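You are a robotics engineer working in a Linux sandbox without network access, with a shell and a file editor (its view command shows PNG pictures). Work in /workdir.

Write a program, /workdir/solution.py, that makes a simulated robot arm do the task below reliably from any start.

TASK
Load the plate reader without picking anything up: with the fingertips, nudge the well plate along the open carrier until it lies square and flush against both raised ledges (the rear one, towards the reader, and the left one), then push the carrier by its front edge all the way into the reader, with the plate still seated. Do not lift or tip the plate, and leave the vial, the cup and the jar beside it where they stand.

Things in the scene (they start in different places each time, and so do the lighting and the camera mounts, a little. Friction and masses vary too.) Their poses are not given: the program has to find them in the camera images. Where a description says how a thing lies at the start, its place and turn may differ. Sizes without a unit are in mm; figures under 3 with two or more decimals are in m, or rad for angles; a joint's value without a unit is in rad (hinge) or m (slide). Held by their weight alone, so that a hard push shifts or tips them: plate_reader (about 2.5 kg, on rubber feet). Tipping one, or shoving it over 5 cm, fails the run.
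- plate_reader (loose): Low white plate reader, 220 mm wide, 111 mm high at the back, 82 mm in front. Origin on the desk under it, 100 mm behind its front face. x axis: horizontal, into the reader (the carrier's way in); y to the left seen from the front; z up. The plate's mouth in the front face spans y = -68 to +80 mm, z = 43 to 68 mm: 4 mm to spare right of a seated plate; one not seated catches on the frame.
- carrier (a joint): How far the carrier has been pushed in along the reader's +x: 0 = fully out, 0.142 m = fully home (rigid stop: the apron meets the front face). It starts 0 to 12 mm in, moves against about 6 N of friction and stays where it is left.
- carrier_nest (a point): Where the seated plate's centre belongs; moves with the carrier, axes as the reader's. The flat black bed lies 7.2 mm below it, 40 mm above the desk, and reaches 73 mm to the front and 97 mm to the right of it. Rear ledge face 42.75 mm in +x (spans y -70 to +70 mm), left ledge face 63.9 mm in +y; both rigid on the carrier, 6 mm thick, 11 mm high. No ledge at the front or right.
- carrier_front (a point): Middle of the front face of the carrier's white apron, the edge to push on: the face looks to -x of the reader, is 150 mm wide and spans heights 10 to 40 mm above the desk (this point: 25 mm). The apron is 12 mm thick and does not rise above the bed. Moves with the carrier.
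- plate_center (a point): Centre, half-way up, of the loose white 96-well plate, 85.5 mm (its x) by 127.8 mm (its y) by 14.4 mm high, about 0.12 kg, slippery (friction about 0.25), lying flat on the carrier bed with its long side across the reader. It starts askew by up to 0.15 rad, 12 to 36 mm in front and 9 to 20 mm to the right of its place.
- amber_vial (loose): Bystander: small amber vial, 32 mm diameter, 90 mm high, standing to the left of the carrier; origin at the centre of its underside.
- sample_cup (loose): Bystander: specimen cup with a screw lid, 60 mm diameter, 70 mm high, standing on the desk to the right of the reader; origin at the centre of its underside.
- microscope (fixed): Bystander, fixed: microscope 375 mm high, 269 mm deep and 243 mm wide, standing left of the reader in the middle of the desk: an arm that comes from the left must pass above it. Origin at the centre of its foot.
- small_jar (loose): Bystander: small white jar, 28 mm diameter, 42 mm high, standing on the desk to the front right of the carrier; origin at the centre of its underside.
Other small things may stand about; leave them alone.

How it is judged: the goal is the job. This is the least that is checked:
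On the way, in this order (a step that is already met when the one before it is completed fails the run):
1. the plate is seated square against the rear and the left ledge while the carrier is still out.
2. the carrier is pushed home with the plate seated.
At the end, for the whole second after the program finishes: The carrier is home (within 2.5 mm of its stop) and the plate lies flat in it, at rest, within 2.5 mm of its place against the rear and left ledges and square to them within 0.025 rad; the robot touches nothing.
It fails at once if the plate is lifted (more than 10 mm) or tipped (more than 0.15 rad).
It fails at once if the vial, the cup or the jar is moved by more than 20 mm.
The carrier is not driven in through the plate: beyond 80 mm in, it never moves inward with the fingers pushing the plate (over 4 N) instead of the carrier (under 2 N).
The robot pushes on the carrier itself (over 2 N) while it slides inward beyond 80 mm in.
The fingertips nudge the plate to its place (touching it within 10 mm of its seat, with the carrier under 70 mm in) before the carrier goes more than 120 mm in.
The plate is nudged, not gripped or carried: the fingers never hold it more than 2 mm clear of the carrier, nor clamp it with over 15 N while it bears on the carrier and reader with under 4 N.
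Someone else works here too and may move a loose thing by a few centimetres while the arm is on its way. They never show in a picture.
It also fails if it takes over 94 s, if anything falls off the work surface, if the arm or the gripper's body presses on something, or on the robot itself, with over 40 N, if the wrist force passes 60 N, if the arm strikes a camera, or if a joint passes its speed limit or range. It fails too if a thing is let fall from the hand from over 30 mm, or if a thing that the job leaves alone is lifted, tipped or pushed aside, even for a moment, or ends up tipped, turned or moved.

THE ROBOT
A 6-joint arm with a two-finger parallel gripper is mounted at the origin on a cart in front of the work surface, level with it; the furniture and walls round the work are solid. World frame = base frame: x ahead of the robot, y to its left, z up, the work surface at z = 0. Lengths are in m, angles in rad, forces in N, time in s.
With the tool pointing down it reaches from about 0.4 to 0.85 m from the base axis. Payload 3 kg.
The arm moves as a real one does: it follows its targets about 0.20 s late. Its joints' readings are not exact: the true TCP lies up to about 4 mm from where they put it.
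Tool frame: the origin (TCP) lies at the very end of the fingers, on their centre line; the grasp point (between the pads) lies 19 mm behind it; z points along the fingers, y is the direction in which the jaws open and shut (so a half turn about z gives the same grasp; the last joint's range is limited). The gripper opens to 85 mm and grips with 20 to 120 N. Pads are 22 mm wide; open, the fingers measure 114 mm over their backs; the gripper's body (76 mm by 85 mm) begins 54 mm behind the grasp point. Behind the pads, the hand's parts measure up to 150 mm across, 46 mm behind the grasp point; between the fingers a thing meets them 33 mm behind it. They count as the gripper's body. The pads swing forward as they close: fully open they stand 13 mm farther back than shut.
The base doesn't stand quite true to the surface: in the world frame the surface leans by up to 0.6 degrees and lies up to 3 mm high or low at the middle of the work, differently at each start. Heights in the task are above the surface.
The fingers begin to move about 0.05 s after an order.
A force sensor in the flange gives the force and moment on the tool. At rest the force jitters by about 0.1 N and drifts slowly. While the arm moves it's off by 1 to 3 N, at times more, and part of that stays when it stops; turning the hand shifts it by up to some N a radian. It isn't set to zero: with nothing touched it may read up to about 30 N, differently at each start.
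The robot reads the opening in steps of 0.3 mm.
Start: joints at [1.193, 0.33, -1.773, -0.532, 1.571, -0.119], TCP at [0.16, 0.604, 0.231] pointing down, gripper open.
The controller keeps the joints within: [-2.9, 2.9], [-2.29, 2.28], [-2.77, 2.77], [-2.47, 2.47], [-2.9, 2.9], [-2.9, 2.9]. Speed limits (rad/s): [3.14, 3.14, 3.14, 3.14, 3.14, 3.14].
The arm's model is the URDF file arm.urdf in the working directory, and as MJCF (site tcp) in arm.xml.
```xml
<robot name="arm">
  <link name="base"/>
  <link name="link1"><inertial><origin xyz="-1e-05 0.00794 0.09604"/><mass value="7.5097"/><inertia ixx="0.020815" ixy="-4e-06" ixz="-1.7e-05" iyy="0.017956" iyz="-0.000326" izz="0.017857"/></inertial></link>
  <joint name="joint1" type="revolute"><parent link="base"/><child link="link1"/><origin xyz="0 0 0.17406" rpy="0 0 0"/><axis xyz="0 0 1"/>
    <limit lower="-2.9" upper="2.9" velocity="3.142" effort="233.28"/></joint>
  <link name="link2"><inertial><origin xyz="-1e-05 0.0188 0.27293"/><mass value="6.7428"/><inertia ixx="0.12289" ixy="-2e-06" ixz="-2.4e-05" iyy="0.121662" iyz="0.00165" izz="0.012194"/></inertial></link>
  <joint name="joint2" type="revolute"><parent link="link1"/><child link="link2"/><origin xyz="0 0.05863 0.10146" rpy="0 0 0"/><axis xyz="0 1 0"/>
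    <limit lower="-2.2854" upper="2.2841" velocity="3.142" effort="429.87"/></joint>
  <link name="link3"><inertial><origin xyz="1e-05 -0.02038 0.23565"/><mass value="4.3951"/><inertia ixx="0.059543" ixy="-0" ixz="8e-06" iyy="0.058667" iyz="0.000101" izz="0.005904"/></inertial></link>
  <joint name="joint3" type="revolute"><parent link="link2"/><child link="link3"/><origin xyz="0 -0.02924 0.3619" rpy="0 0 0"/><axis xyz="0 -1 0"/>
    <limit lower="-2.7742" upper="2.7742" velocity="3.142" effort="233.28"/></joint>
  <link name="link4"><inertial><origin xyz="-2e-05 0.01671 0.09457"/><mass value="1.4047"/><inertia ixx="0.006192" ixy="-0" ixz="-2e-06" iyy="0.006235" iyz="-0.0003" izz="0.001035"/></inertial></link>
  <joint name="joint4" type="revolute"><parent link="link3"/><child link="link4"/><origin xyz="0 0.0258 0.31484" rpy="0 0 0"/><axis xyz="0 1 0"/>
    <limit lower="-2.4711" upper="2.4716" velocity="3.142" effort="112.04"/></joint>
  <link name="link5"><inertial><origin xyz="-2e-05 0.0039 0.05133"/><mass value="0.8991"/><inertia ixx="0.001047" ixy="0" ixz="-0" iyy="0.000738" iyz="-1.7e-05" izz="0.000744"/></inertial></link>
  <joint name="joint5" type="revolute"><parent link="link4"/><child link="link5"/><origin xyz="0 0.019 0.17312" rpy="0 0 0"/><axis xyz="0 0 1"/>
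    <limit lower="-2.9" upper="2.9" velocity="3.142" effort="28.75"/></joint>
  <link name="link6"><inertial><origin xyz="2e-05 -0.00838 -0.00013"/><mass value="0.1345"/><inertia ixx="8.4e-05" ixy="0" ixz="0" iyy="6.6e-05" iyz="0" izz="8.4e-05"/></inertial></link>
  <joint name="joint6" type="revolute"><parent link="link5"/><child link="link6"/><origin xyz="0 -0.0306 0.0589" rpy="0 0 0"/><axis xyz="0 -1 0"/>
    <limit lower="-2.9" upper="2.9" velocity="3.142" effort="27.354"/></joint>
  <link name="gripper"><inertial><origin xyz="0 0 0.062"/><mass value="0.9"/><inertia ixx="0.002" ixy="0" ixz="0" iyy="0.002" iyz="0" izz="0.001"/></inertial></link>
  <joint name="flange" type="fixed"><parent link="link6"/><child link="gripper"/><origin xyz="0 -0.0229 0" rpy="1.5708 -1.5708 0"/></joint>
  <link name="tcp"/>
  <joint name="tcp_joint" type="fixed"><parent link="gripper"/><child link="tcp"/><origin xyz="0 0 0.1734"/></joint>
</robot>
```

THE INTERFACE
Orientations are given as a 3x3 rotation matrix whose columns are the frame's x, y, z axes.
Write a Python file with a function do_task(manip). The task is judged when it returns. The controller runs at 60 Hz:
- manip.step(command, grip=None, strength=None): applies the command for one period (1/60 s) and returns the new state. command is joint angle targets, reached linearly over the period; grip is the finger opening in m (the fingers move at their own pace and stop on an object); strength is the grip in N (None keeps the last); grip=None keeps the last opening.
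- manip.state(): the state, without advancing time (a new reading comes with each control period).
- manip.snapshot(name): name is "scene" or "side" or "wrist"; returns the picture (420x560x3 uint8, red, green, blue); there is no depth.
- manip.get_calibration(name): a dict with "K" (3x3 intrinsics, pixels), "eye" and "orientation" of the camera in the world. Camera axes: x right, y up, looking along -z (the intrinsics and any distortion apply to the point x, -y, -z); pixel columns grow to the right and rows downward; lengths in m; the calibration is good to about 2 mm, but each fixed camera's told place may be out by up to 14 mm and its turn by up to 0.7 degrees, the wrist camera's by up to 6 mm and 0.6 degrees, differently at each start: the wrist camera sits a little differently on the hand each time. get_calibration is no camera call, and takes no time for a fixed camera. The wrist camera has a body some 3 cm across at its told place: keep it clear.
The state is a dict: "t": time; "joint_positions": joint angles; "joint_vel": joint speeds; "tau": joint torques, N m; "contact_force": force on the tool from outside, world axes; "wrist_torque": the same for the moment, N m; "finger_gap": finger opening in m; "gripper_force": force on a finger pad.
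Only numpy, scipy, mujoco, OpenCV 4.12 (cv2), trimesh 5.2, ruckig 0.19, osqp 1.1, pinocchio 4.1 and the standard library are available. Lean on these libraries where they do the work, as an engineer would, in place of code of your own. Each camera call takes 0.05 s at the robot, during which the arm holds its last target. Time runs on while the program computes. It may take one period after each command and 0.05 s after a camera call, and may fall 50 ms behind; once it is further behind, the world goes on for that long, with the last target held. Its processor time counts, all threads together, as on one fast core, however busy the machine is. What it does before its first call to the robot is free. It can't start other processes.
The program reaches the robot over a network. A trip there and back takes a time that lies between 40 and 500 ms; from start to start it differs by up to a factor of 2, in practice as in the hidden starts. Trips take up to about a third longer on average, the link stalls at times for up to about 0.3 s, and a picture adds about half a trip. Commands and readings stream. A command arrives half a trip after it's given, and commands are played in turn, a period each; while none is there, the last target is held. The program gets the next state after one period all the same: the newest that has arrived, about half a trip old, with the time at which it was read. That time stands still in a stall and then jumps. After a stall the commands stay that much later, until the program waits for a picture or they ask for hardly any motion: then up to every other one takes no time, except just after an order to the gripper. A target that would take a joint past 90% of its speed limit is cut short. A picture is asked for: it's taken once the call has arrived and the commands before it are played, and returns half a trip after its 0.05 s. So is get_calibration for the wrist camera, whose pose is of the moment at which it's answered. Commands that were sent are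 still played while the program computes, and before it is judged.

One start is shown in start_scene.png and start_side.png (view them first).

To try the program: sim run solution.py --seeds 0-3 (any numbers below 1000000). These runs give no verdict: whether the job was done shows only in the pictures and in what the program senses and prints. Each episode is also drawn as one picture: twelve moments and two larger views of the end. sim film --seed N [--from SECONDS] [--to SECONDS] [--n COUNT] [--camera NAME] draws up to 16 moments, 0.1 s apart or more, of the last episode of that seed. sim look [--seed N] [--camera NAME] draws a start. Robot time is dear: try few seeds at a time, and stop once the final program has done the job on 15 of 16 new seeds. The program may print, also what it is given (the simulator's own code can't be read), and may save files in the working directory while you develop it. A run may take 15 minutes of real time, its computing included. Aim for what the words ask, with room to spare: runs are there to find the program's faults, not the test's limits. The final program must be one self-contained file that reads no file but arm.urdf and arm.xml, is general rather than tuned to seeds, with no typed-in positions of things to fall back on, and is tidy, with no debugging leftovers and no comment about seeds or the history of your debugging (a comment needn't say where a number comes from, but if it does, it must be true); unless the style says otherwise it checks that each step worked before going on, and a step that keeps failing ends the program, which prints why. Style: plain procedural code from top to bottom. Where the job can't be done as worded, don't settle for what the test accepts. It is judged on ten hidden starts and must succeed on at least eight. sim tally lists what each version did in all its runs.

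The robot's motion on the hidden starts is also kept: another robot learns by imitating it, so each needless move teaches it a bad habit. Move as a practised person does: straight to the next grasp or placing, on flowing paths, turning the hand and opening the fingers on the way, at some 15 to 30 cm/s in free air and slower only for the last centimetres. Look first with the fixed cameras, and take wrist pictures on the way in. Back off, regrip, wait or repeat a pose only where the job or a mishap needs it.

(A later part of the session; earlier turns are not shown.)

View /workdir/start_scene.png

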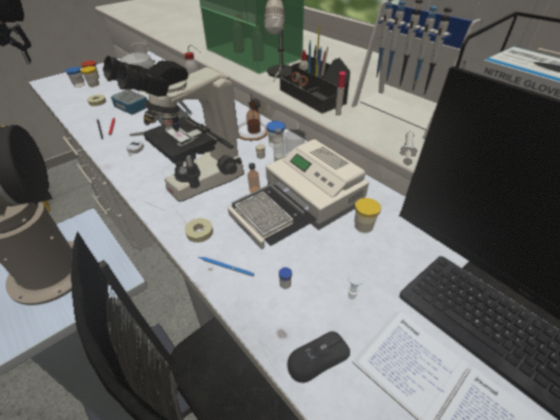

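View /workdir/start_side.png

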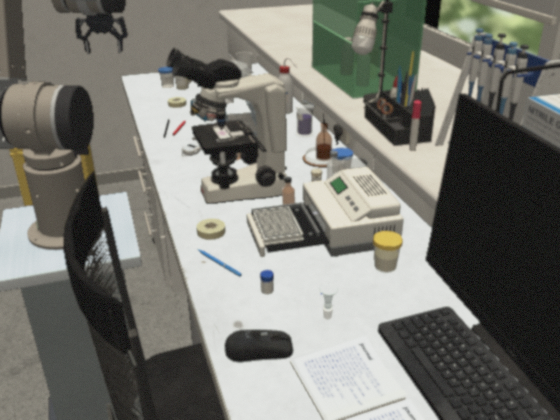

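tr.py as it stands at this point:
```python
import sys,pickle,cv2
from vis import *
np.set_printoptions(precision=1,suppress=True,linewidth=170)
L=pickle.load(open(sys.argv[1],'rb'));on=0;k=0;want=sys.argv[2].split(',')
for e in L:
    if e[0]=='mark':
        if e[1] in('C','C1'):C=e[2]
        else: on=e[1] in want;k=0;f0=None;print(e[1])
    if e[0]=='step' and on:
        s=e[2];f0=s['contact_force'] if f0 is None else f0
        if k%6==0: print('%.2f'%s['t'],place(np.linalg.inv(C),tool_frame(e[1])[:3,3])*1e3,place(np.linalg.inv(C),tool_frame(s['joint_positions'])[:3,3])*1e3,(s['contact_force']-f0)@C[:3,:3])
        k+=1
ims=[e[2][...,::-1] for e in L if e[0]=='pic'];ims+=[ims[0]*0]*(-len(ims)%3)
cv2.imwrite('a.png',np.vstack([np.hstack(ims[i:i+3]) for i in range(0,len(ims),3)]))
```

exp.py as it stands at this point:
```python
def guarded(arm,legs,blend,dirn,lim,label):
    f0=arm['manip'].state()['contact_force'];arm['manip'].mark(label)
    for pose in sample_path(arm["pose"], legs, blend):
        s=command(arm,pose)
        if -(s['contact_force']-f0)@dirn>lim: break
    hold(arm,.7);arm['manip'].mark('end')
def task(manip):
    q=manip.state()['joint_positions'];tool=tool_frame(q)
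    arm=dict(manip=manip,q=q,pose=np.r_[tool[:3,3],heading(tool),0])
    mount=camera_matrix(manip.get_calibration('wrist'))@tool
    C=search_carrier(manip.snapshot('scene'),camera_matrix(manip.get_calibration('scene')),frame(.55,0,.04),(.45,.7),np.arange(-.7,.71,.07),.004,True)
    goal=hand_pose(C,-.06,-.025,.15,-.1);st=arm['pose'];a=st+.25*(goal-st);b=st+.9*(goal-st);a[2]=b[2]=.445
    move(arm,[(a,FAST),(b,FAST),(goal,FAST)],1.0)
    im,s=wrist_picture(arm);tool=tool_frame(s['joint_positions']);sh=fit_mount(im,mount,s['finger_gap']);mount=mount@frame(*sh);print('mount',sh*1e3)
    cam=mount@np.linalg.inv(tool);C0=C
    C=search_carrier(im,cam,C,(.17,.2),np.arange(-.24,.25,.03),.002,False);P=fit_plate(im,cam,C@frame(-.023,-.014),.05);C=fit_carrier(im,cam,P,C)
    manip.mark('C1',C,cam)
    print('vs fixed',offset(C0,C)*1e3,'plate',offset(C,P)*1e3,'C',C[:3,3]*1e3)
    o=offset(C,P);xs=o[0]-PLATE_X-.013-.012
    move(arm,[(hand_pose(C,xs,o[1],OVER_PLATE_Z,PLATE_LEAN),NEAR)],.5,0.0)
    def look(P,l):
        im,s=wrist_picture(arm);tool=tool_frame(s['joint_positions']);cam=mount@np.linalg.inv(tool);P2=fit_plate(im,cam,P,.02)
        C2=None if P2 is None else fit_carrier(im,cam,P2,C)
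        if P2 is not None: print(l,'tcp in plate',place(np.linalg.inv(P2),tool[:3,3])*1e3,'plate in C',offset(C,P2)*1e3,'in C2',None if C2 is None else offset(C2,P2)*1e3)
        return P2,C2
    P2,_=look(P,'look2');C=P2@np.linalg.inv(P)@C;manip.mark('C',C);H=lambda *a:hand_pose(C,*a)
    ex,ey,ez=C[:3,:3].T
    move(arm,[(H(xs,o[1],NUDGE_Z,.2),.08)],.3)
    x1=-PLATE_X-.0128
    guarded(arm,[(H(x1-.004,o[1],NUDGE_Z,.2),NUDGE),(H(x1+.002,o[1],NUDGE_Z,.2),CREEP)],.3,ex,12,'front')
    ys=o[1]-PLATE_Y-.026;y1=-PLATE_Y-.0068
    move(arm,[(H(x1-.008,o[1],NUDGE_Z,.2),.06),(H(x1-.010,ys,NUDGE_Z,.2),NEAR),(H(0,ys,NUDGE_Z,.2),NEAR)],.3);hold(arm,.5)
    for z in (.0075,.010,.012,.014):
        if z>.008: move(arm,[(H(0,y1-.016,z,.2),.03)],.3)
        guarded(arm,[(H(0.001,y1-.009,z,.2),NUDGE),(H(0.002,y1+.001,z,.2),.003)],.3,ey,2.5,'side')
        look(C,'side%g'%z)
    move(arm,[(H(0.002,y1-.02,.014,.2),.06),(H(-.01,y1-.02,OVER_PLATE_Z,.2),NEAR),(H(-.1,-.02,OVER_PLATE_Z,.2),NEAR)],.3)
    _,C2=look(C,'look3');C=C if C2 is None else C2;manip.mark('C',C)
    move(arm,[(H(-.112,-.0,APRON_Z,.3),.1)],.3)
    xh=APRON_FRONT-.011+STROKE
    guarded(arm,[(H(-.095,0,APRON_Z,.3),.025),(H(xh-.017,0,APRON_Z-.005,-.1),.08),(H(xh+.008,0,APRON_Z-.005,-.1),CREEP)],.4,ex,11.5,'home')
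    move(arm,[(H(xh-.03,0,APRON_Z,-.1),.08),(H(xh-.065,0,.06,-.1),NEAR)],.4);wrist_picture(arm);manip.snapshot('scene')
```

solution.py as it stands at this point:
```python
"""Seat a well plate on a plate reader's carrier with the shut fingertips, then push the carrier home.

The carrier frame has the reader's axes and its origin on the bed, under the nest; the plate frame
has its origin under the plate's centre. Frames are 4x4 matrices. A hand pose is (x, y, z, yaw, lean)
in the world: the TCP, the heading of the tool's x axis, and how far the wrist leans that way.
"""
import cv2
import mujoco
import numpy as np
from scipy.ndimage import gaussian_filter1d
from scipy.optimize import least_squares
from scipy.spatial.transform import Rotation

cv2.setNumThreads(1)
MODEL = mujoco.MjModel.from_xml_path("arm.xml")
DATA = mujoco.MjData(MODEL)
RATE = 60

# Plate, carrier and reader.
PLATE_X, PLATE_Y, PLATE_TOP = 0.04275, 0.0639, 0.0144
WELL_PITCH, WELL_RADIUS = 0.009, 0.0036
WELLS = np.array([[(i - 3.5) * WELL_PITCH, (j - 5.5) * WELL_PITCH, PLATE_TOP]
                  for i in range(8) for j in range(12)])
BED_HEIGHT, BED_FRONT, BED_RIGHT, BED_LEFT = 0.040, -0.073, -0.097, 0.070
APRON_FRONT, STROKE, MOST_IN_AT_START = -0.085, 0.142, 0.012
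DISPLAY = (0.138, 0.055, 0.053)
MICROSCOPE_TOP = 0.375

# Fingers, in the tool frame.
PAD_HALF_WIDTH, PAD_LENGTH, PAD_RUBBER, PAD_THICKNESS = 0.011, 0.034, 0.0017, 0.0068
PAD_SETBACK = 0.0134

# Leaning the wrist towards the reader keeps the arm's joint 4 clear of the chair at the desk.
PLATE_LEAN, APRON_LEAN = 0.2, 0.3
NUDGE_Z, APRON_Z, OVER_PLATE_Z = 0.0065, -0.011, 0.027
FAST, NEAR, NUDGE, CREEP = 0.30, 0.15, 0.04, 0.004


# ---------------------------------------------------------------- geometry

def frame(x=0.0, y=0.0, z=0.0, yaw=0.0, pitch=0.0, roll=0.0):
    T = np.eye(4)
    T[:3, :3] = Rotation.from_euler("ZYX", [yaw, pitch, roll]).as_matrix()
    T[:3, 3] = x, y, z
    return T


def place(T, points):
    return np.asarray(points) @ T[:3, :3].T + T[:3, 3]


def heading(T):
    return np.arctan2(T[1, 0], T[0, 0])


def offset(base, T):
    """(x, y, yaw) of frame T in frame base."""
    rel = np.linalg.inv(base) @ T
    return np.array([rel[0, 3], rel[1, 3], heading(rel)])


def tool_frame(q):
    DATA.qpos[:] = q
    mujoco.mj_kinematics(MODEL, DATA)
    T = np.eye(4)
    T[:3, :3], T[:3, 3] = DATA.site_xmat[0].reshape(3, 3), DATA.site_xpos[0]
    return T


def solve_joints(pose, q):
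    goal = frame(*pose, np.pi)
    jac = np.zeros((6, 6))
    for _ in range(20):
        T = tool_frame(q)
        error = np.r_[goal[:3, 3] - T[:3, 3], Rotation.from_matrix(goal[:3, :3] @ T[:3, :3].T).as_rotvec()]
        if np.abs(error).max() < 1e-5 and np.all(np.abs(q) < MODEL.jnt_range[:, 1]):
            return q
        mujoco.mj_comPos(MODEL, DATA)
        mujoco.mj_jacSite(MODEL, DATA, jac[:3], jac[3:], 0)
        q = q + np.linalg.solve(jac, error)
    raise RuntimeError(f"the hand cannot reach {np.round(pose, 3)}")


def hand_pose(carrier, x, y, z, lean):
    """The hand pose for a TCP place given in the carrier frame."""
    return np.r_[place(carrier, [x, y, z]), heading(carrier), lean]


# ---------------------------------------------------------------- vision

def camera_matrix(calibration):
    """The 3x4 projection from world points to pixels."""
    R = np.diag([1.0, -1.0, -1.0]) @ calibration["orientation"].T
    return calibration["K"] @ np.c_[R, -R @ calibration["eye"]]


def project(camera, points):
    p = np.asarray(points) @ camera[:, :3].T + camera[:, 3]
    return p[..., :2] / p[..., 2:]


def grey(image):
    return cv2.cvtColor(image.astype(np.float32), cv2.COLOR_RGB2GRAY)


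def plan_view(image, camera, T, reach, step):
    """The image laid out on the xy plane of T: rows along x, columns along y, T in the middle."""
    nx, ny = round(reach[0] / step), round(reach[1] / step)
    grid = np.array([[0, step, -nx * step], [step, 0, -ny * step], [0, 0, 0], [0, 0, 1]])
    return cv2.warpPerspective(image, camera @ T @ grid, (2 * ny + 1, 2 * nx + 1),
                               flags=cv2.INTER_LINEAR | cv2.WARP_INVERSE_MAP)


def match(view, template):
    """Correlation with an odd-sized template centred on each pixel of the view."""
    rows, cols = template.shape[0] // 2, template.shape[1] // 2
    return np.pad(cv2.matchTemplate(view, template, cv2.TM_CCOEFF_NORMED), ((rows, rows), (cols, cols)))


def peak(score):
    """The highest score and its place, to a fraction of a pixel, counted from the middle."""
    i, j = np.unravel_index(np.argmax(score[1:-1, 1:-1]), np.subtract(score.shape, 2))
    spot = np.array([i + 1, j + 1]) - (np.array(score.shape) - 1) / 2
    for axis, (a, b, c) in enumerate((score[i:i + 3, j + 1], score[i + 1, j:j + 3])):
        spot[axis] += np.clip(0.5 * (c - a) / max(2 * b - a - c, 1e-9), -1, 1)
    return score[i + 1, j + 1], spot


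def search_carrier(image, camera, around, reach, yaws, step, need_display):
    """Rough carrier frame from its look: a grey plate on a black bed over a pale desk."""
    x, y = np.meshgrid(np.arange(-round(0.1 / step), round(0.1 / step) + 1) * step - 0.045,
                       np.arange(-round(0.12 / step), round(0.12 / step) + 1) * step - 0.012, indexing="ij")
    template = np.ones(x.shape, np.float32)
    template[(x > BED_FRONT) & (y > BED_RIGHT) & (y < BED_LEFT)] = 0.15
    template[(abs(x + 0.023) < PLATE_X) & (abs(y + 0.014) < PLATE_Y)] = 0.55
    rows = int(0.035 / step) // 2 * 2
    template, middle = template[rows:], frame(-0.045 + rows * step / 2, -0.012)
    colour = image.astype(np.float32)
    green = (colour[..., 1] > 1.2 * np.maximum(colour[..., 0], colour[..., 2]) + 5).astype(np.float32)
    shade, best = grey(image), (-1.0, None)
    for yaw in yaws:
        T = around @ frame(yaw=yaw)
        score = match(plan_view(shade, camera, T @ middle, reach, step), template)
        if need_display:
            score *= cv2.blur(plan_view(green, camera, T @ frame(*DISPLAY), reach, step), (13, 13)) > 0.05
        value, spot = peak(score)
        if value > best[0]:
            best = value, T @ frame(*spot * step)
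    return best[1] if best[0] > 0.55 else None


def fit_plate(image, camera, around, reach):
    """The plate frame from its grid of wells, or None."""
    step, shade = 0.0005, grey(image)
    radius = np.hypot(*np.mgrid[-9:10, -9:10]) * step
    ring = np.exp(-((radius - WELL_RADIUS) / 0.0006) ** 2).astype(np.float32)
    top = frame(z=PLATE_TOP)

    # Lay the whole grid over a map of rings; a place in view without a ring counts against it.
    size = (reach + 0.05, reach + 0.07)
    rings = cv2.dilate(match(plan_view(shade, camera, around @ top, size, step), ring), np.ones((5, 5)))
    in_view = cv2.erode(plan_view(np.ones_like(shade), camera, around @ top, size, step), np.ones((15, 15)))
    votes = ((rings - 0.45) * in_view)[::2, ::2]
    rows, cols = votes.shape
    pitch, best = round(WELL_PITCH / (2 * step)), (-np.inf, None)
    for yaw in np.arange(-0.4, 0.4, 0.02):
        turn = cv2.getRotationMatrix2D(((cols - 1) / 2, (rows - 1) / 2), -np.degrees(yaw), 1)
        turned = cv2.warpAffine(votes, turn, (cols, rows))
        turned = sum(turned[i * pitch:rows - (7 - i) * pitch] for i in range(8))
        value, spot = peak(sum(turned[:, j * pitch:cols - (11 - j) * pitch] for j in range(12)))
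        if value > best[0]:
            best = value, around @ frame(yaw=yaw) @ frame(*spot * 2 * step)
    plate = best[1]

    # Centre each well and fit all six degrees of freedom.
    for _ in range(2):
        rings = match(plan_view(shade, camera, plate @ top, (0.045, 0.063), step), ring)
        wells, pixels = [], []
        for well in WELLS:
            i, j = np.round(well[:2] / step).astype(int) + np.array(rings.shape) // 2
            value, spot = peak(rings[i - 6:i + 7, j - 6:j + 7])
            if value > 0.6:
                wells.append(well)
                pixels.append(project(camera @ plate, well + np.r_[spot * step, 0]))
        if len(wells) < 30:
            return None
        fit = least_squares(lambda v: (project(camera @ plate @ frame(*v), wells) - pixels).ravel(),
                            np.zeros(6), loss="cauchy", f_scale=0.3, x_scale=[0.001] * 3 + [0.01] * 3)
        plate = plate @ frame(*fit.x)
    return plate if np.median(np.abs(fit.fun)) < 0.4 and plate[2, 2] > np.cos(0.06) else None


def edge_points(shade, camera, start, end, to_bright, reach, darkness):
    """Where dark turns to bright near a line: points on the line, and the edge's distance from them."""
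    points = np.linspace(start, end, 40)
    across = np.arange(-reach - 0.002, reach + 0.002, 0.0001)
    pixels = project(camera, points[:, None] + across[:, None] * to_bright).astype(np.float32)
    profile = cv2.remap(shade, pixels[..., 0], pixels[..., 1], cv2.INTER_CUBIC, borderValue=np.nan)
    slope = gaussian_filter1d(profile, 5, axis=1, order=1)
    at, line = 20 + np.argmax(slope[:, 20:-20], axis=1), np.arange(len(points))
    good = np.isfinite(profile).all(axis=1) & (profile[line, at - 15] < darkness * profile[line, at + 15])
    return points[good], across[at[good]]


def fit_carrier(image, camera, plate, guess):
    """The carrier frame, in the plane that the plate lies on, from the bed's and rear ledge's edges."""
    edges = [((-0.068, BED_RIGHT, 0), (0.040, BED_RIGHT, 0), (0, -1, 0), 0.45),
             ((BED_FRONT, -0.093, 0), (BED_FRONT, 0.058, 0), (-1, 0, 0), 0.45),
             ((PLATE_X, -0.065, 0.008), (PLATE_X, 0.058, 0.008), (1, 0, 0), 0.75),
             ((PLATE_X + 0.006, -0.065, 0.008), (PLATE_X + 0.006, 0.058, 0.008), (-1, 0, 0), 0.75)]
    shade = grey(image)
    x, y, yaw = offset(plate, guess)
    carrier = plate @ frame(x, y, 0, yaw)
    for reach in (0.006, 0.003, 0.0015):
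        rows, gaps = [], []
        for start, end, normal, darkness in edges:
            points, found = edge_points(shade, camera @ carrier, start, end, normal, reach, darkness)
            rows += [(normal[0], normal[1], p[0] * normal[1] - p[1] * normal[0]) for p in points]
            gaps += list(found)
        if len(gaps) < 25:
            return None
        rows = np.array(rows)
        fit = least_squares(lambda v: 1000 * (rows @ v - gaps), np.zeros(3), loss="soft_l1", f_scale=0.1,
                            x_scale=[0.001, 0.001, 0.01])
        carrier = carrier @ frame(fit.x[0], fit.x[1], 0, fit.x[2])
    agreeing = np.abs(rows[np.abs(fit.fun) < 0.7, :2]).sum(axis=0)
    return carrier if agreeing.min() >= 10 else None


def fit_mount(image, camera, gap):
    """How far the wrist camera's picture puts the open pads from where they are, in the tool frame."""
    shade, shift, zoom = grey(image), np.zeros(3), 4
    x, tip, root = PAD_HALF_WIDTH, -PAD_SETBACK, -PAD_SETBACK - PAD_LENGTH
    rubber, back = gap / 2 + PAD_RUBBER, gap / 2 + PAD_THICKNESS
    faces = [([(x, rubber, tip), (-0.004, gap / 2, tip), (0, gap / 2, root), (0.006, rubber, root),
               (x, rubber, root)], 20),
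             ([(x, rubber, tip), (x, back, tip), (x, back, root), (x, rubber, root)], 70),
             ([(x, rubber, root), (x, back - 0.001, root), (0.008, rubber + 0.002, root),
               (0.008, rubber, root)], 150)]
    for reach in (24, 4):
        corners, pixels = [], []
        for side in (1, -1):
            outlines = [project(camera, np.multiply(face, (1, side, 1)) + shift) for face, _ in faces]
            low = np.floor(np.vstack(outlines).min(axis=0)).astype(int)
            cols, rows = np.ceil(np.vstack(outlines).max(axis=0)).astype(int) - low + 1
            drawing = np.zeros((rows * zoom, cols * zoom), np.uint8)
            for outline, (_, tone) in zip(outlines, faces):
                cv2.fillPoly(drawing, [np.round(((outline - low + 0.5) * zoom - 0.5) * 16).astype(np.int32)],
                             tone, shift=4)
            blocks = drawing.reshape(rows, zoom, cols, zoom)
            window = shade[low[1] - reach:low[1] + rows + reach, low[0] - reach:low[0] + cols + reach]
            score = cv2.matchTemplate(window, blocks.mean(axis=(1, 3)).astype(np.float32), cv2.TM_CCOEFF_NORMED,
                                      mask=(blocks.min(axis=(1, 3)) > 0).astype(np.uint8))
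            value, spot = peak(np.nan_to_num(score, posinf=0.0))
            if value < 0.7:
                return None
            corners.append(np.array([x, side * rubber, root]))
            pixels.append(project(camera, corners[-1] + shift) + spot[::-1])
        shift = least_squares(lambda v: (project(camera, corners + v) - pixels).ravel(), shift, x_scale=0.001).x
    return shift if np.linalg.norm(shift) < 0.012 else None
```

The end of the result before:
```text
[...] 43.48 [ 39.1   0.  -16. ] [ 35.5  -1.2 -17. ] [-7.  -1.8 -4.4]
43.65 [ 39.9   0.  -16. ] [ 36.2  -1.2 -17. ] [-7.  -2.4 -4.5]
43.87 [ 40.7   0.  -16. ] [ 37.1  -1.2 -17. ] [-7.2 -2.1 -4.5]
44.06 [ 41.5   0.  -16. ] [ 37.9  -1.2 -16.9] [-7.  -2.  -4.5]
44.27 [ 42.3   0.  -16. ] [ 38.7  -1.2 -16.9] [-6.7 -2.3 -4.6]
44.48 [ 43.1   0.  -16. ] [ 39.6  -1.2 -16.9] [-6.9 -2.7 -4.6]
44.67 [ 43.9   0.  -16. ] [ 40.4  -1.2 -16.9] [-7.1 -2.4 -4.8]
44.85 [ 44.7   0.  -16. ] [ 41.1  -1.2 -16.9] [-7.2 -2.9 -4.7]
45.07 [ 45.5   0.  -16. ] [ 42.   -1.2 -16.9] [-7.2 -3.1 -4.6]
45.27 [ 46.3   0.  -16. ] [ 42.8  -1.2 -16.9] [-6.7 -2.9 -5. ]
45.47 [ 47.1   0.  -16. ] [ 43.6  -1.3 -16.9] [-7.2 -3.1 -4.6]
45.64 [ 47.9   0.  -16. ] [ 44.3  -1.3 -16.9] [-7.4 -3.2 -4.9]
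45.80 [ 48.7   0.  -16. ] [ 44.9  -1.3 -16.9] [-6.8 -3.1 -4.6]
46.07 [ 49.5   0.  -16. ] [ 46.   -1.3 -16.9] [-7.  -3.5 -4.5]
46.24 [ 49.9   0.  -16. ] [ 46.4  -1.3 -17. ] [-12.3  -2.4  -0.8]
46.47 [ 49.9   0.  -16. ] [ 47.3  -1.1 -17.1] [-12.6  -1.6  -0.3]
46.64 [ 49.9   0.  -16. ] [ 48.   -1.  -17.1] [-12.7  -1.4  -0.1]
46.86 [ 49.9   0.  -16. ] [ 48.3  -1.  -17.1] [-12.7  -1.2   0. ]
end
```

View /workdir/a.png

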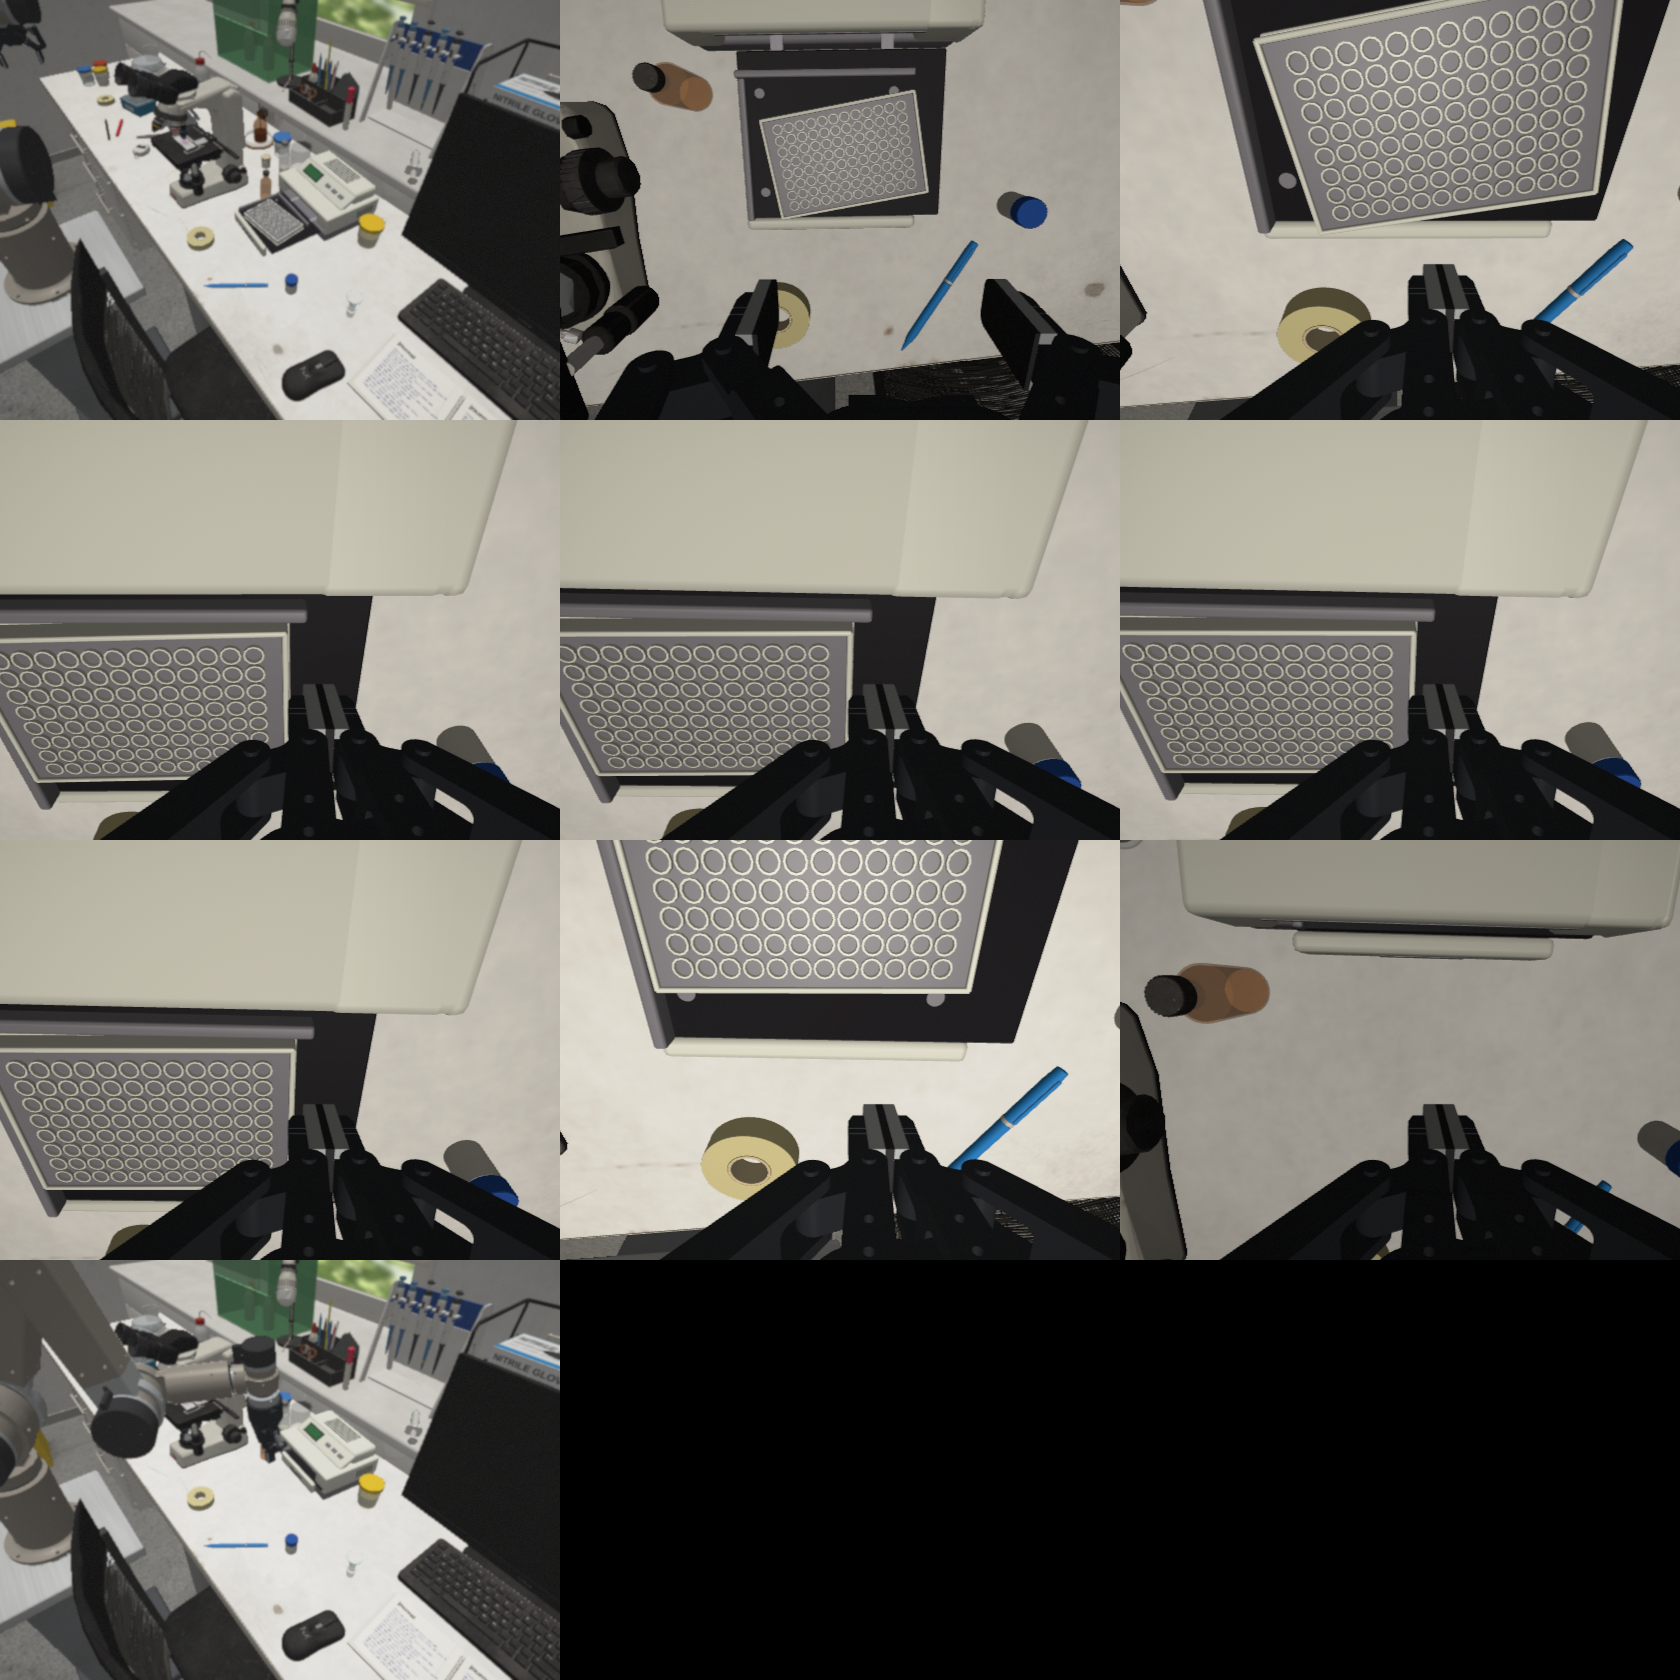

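```bash
cd /workdir; cp exp.py exp_old.py; python - <<'E'
s=open('exp.py').read()
a=s.index("    guarded(arm,[(H(x1-.004");b=s.index("    move(arm,[(H(-.112,-.0,APRON_Z")
s=s[:a]+"""    guarded(arm,[(H(x1-.003,o[1],NUDGE_Z,.2),.03),(H(x1+.003,o[1],NUDGE_Z,.2),.01)],.3,ex,12,'front')
    look(C@frame(0,o[1]),'front')
    guarded(arm,[(H(x1+.007,o[1]+.03,NUDGE_Z,.2),.015)],.3,ey,12,'side')
    look(C,'side')
    move(arm,[(H(x1-.005,o[1]+.03,NUDGE_Z,.2),.04),(H(-.09,-.02,OVER_PLATE_Z,.2),NEAR)],.3)
    look(C,'look3')
"""
open('exp.py','w').write(s)
E
cat vis.py mot.py exp.py wrap.py > dev.py; sim run dev.py --seeds 3 | tee o.txt; python tr.py $(grep -o 'data/run.*pkl' o.txt | head -1) front,side
```

View /workdir/a.png

```text
seed 3: ran (19.22 s, 0.43 s of it while the program computed)
  peaks (forces smoothed over 0.04 s; joint_speed as a share of its limit): {'wrist_N': 7.57, 'joint_speed': 0.36}
  printed:
    mount [-0.03  0.76 -2.19]
    vs fixed [ 6.83  2.42 18.04] plate [-20.12 -15.57 168.61] C [ 492.04 -191.36   39.04]
    look2 tcp in plate [-67.11  11.89  27.78] plate in C [-19.67 -16.03 169.66] in C2 [-20.54 -15.54 170.64]
    front tcp in plate [-55.73   6.97   5.92] plate in C [  2.78 -22.75  -2.31] in C2 None
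    side tcp in plate [-58.59  15.46   6.01] plate in C [ 9.99 -1.1  -2.52] in C2 None
    look3 tcp in plate [-98.3  -17.95  25.4 ] plate in C [ 8.68 -2.19 -2.25] in C2 None
    data/run_1799218152065.pkl
seed 3 drawn, picture: /workdir/pics/film_15_3.png
1 run
front
8.98 [-87.9 -15.6   7.5] [-89.2 -14.6  25.4] [0. 0. 0.]
9.10 [-87.5 -15.6   7.5] [-88.1 -15.2  21.4] [-0.8  0.8 -0.1]
9.18 [-85.6 -15.6   7.5] [-86.5 -16.   17.7] [-1.2  0.3 -0.6]
9.30 [-82.6 -15.6   7.5] [-85.7 -16.5  12.8] [-1.5  0.5  0. ]
9.39 [-79.6 -15.6   7.5] [-86.5 -16.1  10. ] [-1.5  0.1 -1. ]
9.50 [-76.6 -15.6   7.5] [-86.9 -15.9   8.6] [-1.   0.1 -0. ]
9.57 [-73.6 -15.6   7.5] [-87.1 -15.8   7.8] [-1.1 -0.1 -0.1]
9.65 [-70.6 -15.6   7.5] [-87.4 -15.    6.9] [-1.1  0.1 -0.7]
9.73 [-67.6 -15.6   7.5] [-86.3 -14.6   6.5] [-1.4  0.2 -0.5]
9.89 [-64.6 -15.6   7.5] [-80.4 -15.5   7.5] [-1.4  0.2 -0.5]
9.97 [-61.6 -15.6   7.5] [-77.9 -15.7   7.5] [-1.7  0.5 -0.8]
10.04 [-59.1 -15.6   7.5] [-75.9 -15.8   7.5] [-2.2  1.1 -0.7]
10.17 [-57.6 -15.6   7.5] [-72.1 -16.    7.5] [-1.7  0.5 -0.6]
10.31 [-56.6 -15.6   7.5] [-67.8 -16.2   7.6] [-2.3 -0.1 -0.7]
10.42 [-55.6 -15.6   7.5] [-64.9 -16.3   7.6] [-3.   0.1 -0.9]
10.52 [-54.6 -15.6   7.5] [-62.1 -15.9   7.5] [-2.5  0.5 -0.2]
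10.62 [-53.6 -15.6   7.5] [-59.9 -15.8   7.5] [-2.5  0.3 -0.6]
10.72 [-52.8 -15.6   7.5] [-58.2 -15.7   7.5] [-1.8  0.3 -1. ]
10.78 [-52.6 -15.6   7.5] [-57.5 -15.7   7.5] [-2.4  0.7 -0.8]
10.90 [-52.6 -15.6   7.5] [-56.1 -15.6   7.5] [-2.4  0.4 -0.5]
11.01 [-52.6 -15.6   7.5] [-55.4 -15.6   7.3] [-7.5  1.2  3.1]
11.08 [-52.6 -15.6   7.5] [-54.6 -15.6   7.3] [-7.4  1.5  2.7]
11.20 [-52.6 -15.6   7.5] [-53.7 -15.6   7.3] [-7.5  1.7  3.2]
11.28 [-52.6 -15.6   7.5] [-53.4 -15.6   7.3] [-7.7  1.5  3. ]
11.38 [-52.6 -15.6   7.5] [-53.1 -15.6   7.3] [-7.7  1.6  2.9]
11.51 [-52.6 -15.6   7.5] [-53.  -15.6   7.3] [-7.8  1.5  2.7]
end
side
12.20 [-52.6 -15.6   7.5] [-53.  -15.6   7.3] [0. 0. 0.]
12.28 [-52.5 -15.4   7.5] [-53.  -15.6   7.3] [ 0.4 -0.1  0.1]
12.38 [-52.4 -14.4   7.5] [-53.  -15.6   7.3] [0.4 0.1 0.2]
12.51 [-52.2 -13.    7.5] [-53.  -15.6   7.3] [-0.1  0.3  0.1]
12.62 [-52.  -11.5   7.5] [-53.  -15.6   7.3] [0.4 0.1 0.2]
12.70 [-51.8 -10.    7.5] [-53.  -15.6   7.3] [ 0.1 -0.   0.1]
12.81 [-51.6  -8.5   7.5] [-53.  -15.6   7.3] [ 0.3 -0.2  0.3]
12.90 [-51.4  -7.    7.5] [-52.8 -15.1   7.3] [ 0.5 -3.5 -0.7]
12.97 [-51.2  -5.5   7.5] [-52.6 -14.5   7.3] [ 0.6 -3.9 -0.8]
13.04 [-51.   -4.    7.5] [-52.3 -13.7   7.3] [ 0.5 -3.8 -0.3]
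13.22 [-50.8  -2.6   7.5] [-51.7 -11.6   7.3] [ 0.6 -4.3  0. ]
13.32 [-50.6  -1.1   7.5] [-51.2 -10.2   7.3] [ 0.4 -3.8  0.1]
13.41 [-50.4   0.4   7.5] [-50.9  -9.1   7.3] [ 0.8 -4.3 -0.3]
13.52 [-50.2   1.9   7.5] [-50.4  -7.6   7.2] [ 0.7 -4.3  0.1]
13.62 [-50.    3.4   7.5] [-49.9  -6.    7.2] [ 1.  -4.2 -0.5]
13.72 [-49.8   4.9   7.5] [-49.6  -4.7   7.2] [ 0.6 -4.2 -0.3]
13.82 [-49.6   6.4   7.5] [-49.1  -3.3   7.2] [ 0.8 -4.6  0.5]
13.93 [-49.4   7.8   7.5] [-48.7  -2.    7.1] [ 0.7 -3.8  0.1]
13.98 [-49.2   9.3   7.5] [-48.5  -1.2   7.1] [ 0.3 -3.9 -0.2]
14.08 [-49.   10.8   7.5] [-48.1   0.2   7.1] [ 0.2 -3.7 -0.1]
14.20 [-48.8  12.3   7.5] [-47.6   1.8   7.1] [ 0.6 -3.7 -0.4]
14.29 [-48.6  13.7   7.5] [-47.2   3.1   7.1] [ 1.  -4.  -0.2]
14.39 [-48.6  14.4   7.5] [-47.1   4.7   6.8] [ 1.1 -4.2 -0.4]
14.48 [-48.6  14.4   7.5] [-46.8   6.    6.8] [ 0.7 -3.9 -0.3]
14.58 [-48.6  14.4   7.5] [-46.5   7.3   6.8] [ 0.4 -4.2  0.1]
14.68 [-48.6  14.4   7.5] [-46.1   8.8   6.7] [ 0.3 -4.2 -2.1]
14.81 [-48.6  14.4   7.5] [-46.   10.9   6.4] [ 2.9 -3.5 -2.1]
14.93 [-48.6  14.4   7.5] [-46.6  13.    6.2] [ 6.6 -1.5 -3.4]
14.93 [-48.6  14.4   7.5] [-46.6  13.1   6.3] [ 6.6 -1.4 -3.3]
14.93 [-48.6  14.4   7.5] [-46.6  13.1   6.3] [ 6.6 -1.4 -3.3]
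15.18 [-48.6  14.4   7.5] [-47.8  14.2   7.3] [ 7.  -1.5 -3.4]
end
```

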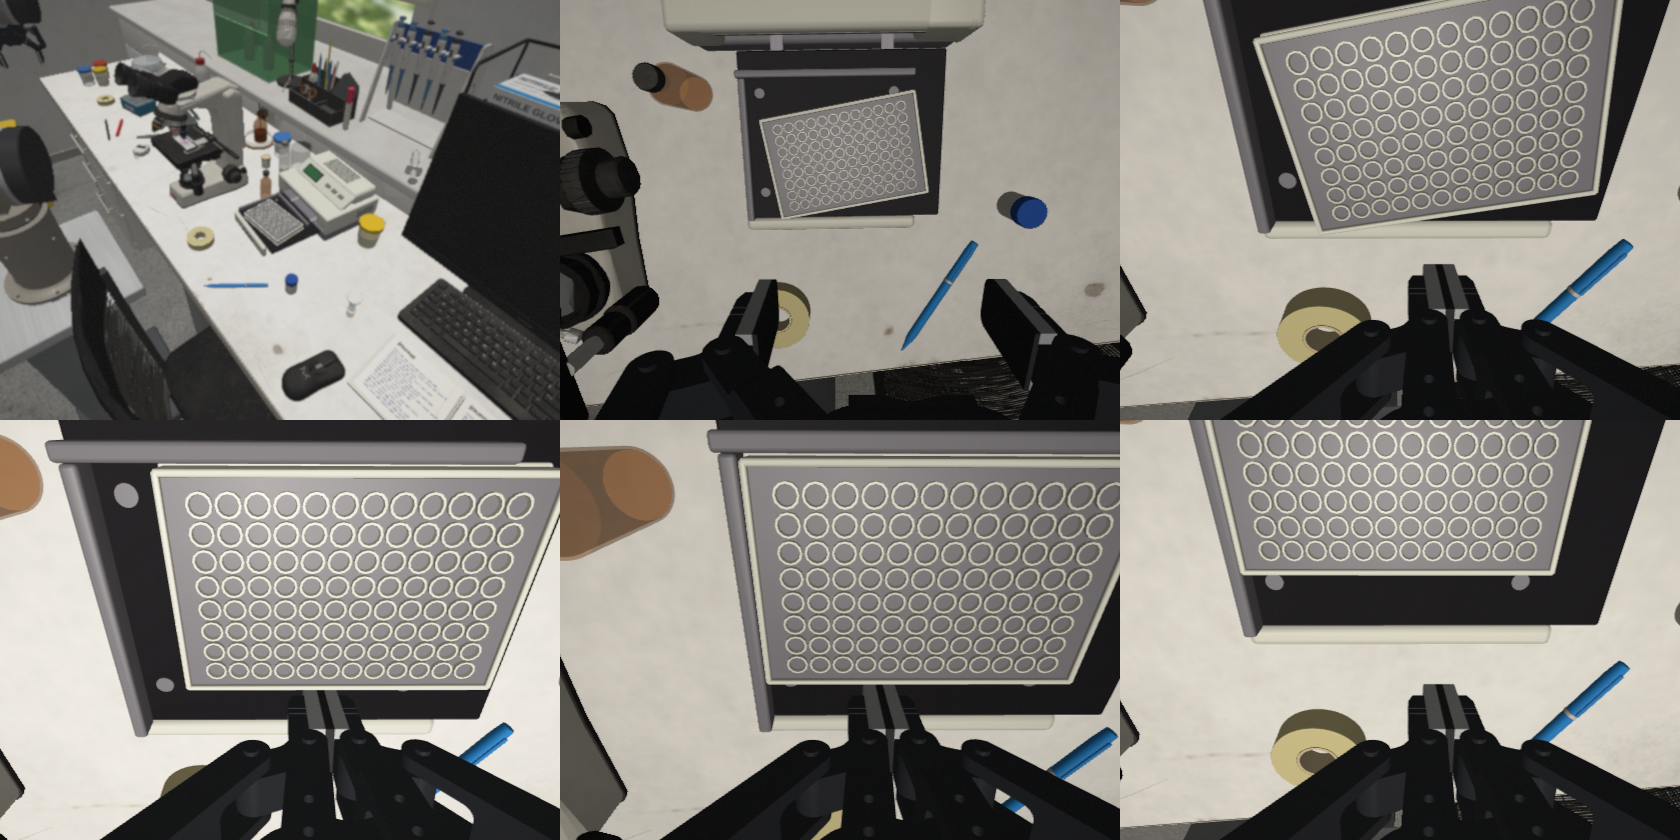

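```bash
cd /workdir; python - <<'E'
s=open('vis.py').read()
s=s.replace("WELL_PITCH, WELL_RADIUS = 0.009, 0.0036","WELL_PITCH, WELL_RADIUS, WELL_TOP = 0.009, 0.0036, 0.015").replace("* WELL_PITCH, PLATE_TOP]","* WELL_PITCH, WELL_TOP]").replace("frame(z=PLATE_TOP)","frame(z=WELL_TOP)")
s=s.replace("((PLATE_X, -0.065, 0.008), (PLATE_X, 0.058, 0.008)","((PLATE_X, -0.065, 0), (PLATE_X, 0.058, 0)")
open('vis.py','w').write(s)
E
cat > t2.py <<'E'
import pickle,glob
from vis import *
np.set_printoptions(precision=2,suppress=True,linewidth=170)
tiles=[]
for f in sorted(glob.glob('data/run*'))[2:]:
    L=pickle.load(open(f,'rb'));cal=[e for e in L if e[0]=='cal'];pics=[e for e in L if e[0]=='pic']
    mount=camera_matrix(cal[0][2])@tool_frame(cal[0][3]['joint_positions']);C=[e for e in L if e[0]=='mark' and e[1]=='C'][0][2]
    print(f)
    for k,(_,n,im,s) in enumerate(pics[1:]):
        if n!='wrist':continue
        cam=mount@np.linalg.inv(tool_frame(s['joint_positions']))
        if k==0: mount=mount@frame(*fit_mount(im,mount,s['finger_gap']));cam=mount@np.linalg.inv(tool_frame(s['joint_positions']))
        P=fit_plate(im,cam,C,.04)
        if P is None: continue
        C2=fit_carrier(im,cam,P,C if k<2 or offset(C,P)[1]<-.01 else P)
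        print(k,offset(C,P)*1e3,None if C2 is None else offset(C2,P)*1e3)
        if k==0:
            for y0,y1 in((.076,.1),(-.106,-.099)):
                p,g=edge_points(grey(im),cam@C2,(.065,y0,-.04),(.065,y1,-.04),(-1,0,0),.012,.7);print('  face',len(g),(65-g*1e3)[::4])
            tiles.append(plan_view(im,cam,C2@frame(.065,0,-.04),(.03,.15),.0002)[::-1,::-1,::-1])
cv2.imwrite('a.png',np.vstack(tiles))
E
python t2.py
```

View /workdir/a.png

```text
data/run_1799217822251.pkl
0 [-22.9  -11.52 112.96] [-22.74 -11.38 113.77]
  face 31 [69.4 69.2 69.2 69.1 69.1 69.2 69.2 69.1]
  face 0 []
1 [-22.82 -11.55 113.37] [-22.81 -11.33 114.62]
2 [  4.49 -16.39  -1.32] [  4.85 -15.92   0.39]
3 [ 3.94 -0.11 -2.27] [-2.92 -0.34  0.16]
4 [ 1.57  0.48 -1.81] [-1.03 -0.55  1.51]
data/run_1799217824927.pkl
0 [-22.78 -20.15  27.27] [-22.58 -18.25  31.9 ]
  face 39 [53.1 53.1 65.9 65.9 66.  65.9 65.9 65.9 66.  66. ]
  face 0 []
1 [-22.76 -18.45  32.04] None
2 [  4.64 -20.06  -2.1 ] [  5.35 -19.27   0.42]
3 [ 4.64  0.36 -2.39] [ 4.77 -0.35  4.32]
4 [ 2.18  2.98 -1.45] [-0.89 -0.23  3.8 ]
data/run_1799218034421.pkl
0 [-20.56 -15.11 167.58] [-20.02 -15.39 168.98]
  face 40 [56.5 56.5 73.1 72.9 72.9 72.9 73.  73.  73.  73.1]
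  face 0 []
1 [-20.12 -15.57 168.64] [-20.18 -15.14 170.69]
2 [ 0.41 -1.56 21.9 ] [-0.33 -1.28 30.7 ]
3 [ 1.02  4.11 -2.04] [-0.36 -1.27 28.88]
4 [ 0.82  4.05 -5.62] [-0.52 -1.27 23.48]
5 [ 0.82  4.06 -5.64] [-0.54 -1.26 23.64]
6 [-0.41  6.01 -4.57] [-2.45 -1.49 18.52]
data/run_1799218152065.pkl
0 [-20.56 -15.11 167.58] [-20.02 -15.39 168.98]
  face 40 [56.5 56.5 73.1 72.9 72.9 72.9 73.  73.  73.  73.1]
  face 0 []
1 [-20.12 -15.57 168.64] [-20.18 -15.14 170.69]
2 [  2.79 -22.74  -2.29] None
3 [ 9.99 -1.1  -2.51] None
4 [ 8.68 -2.19 -2.23] [-0.31 -0.59 -1.78]
```

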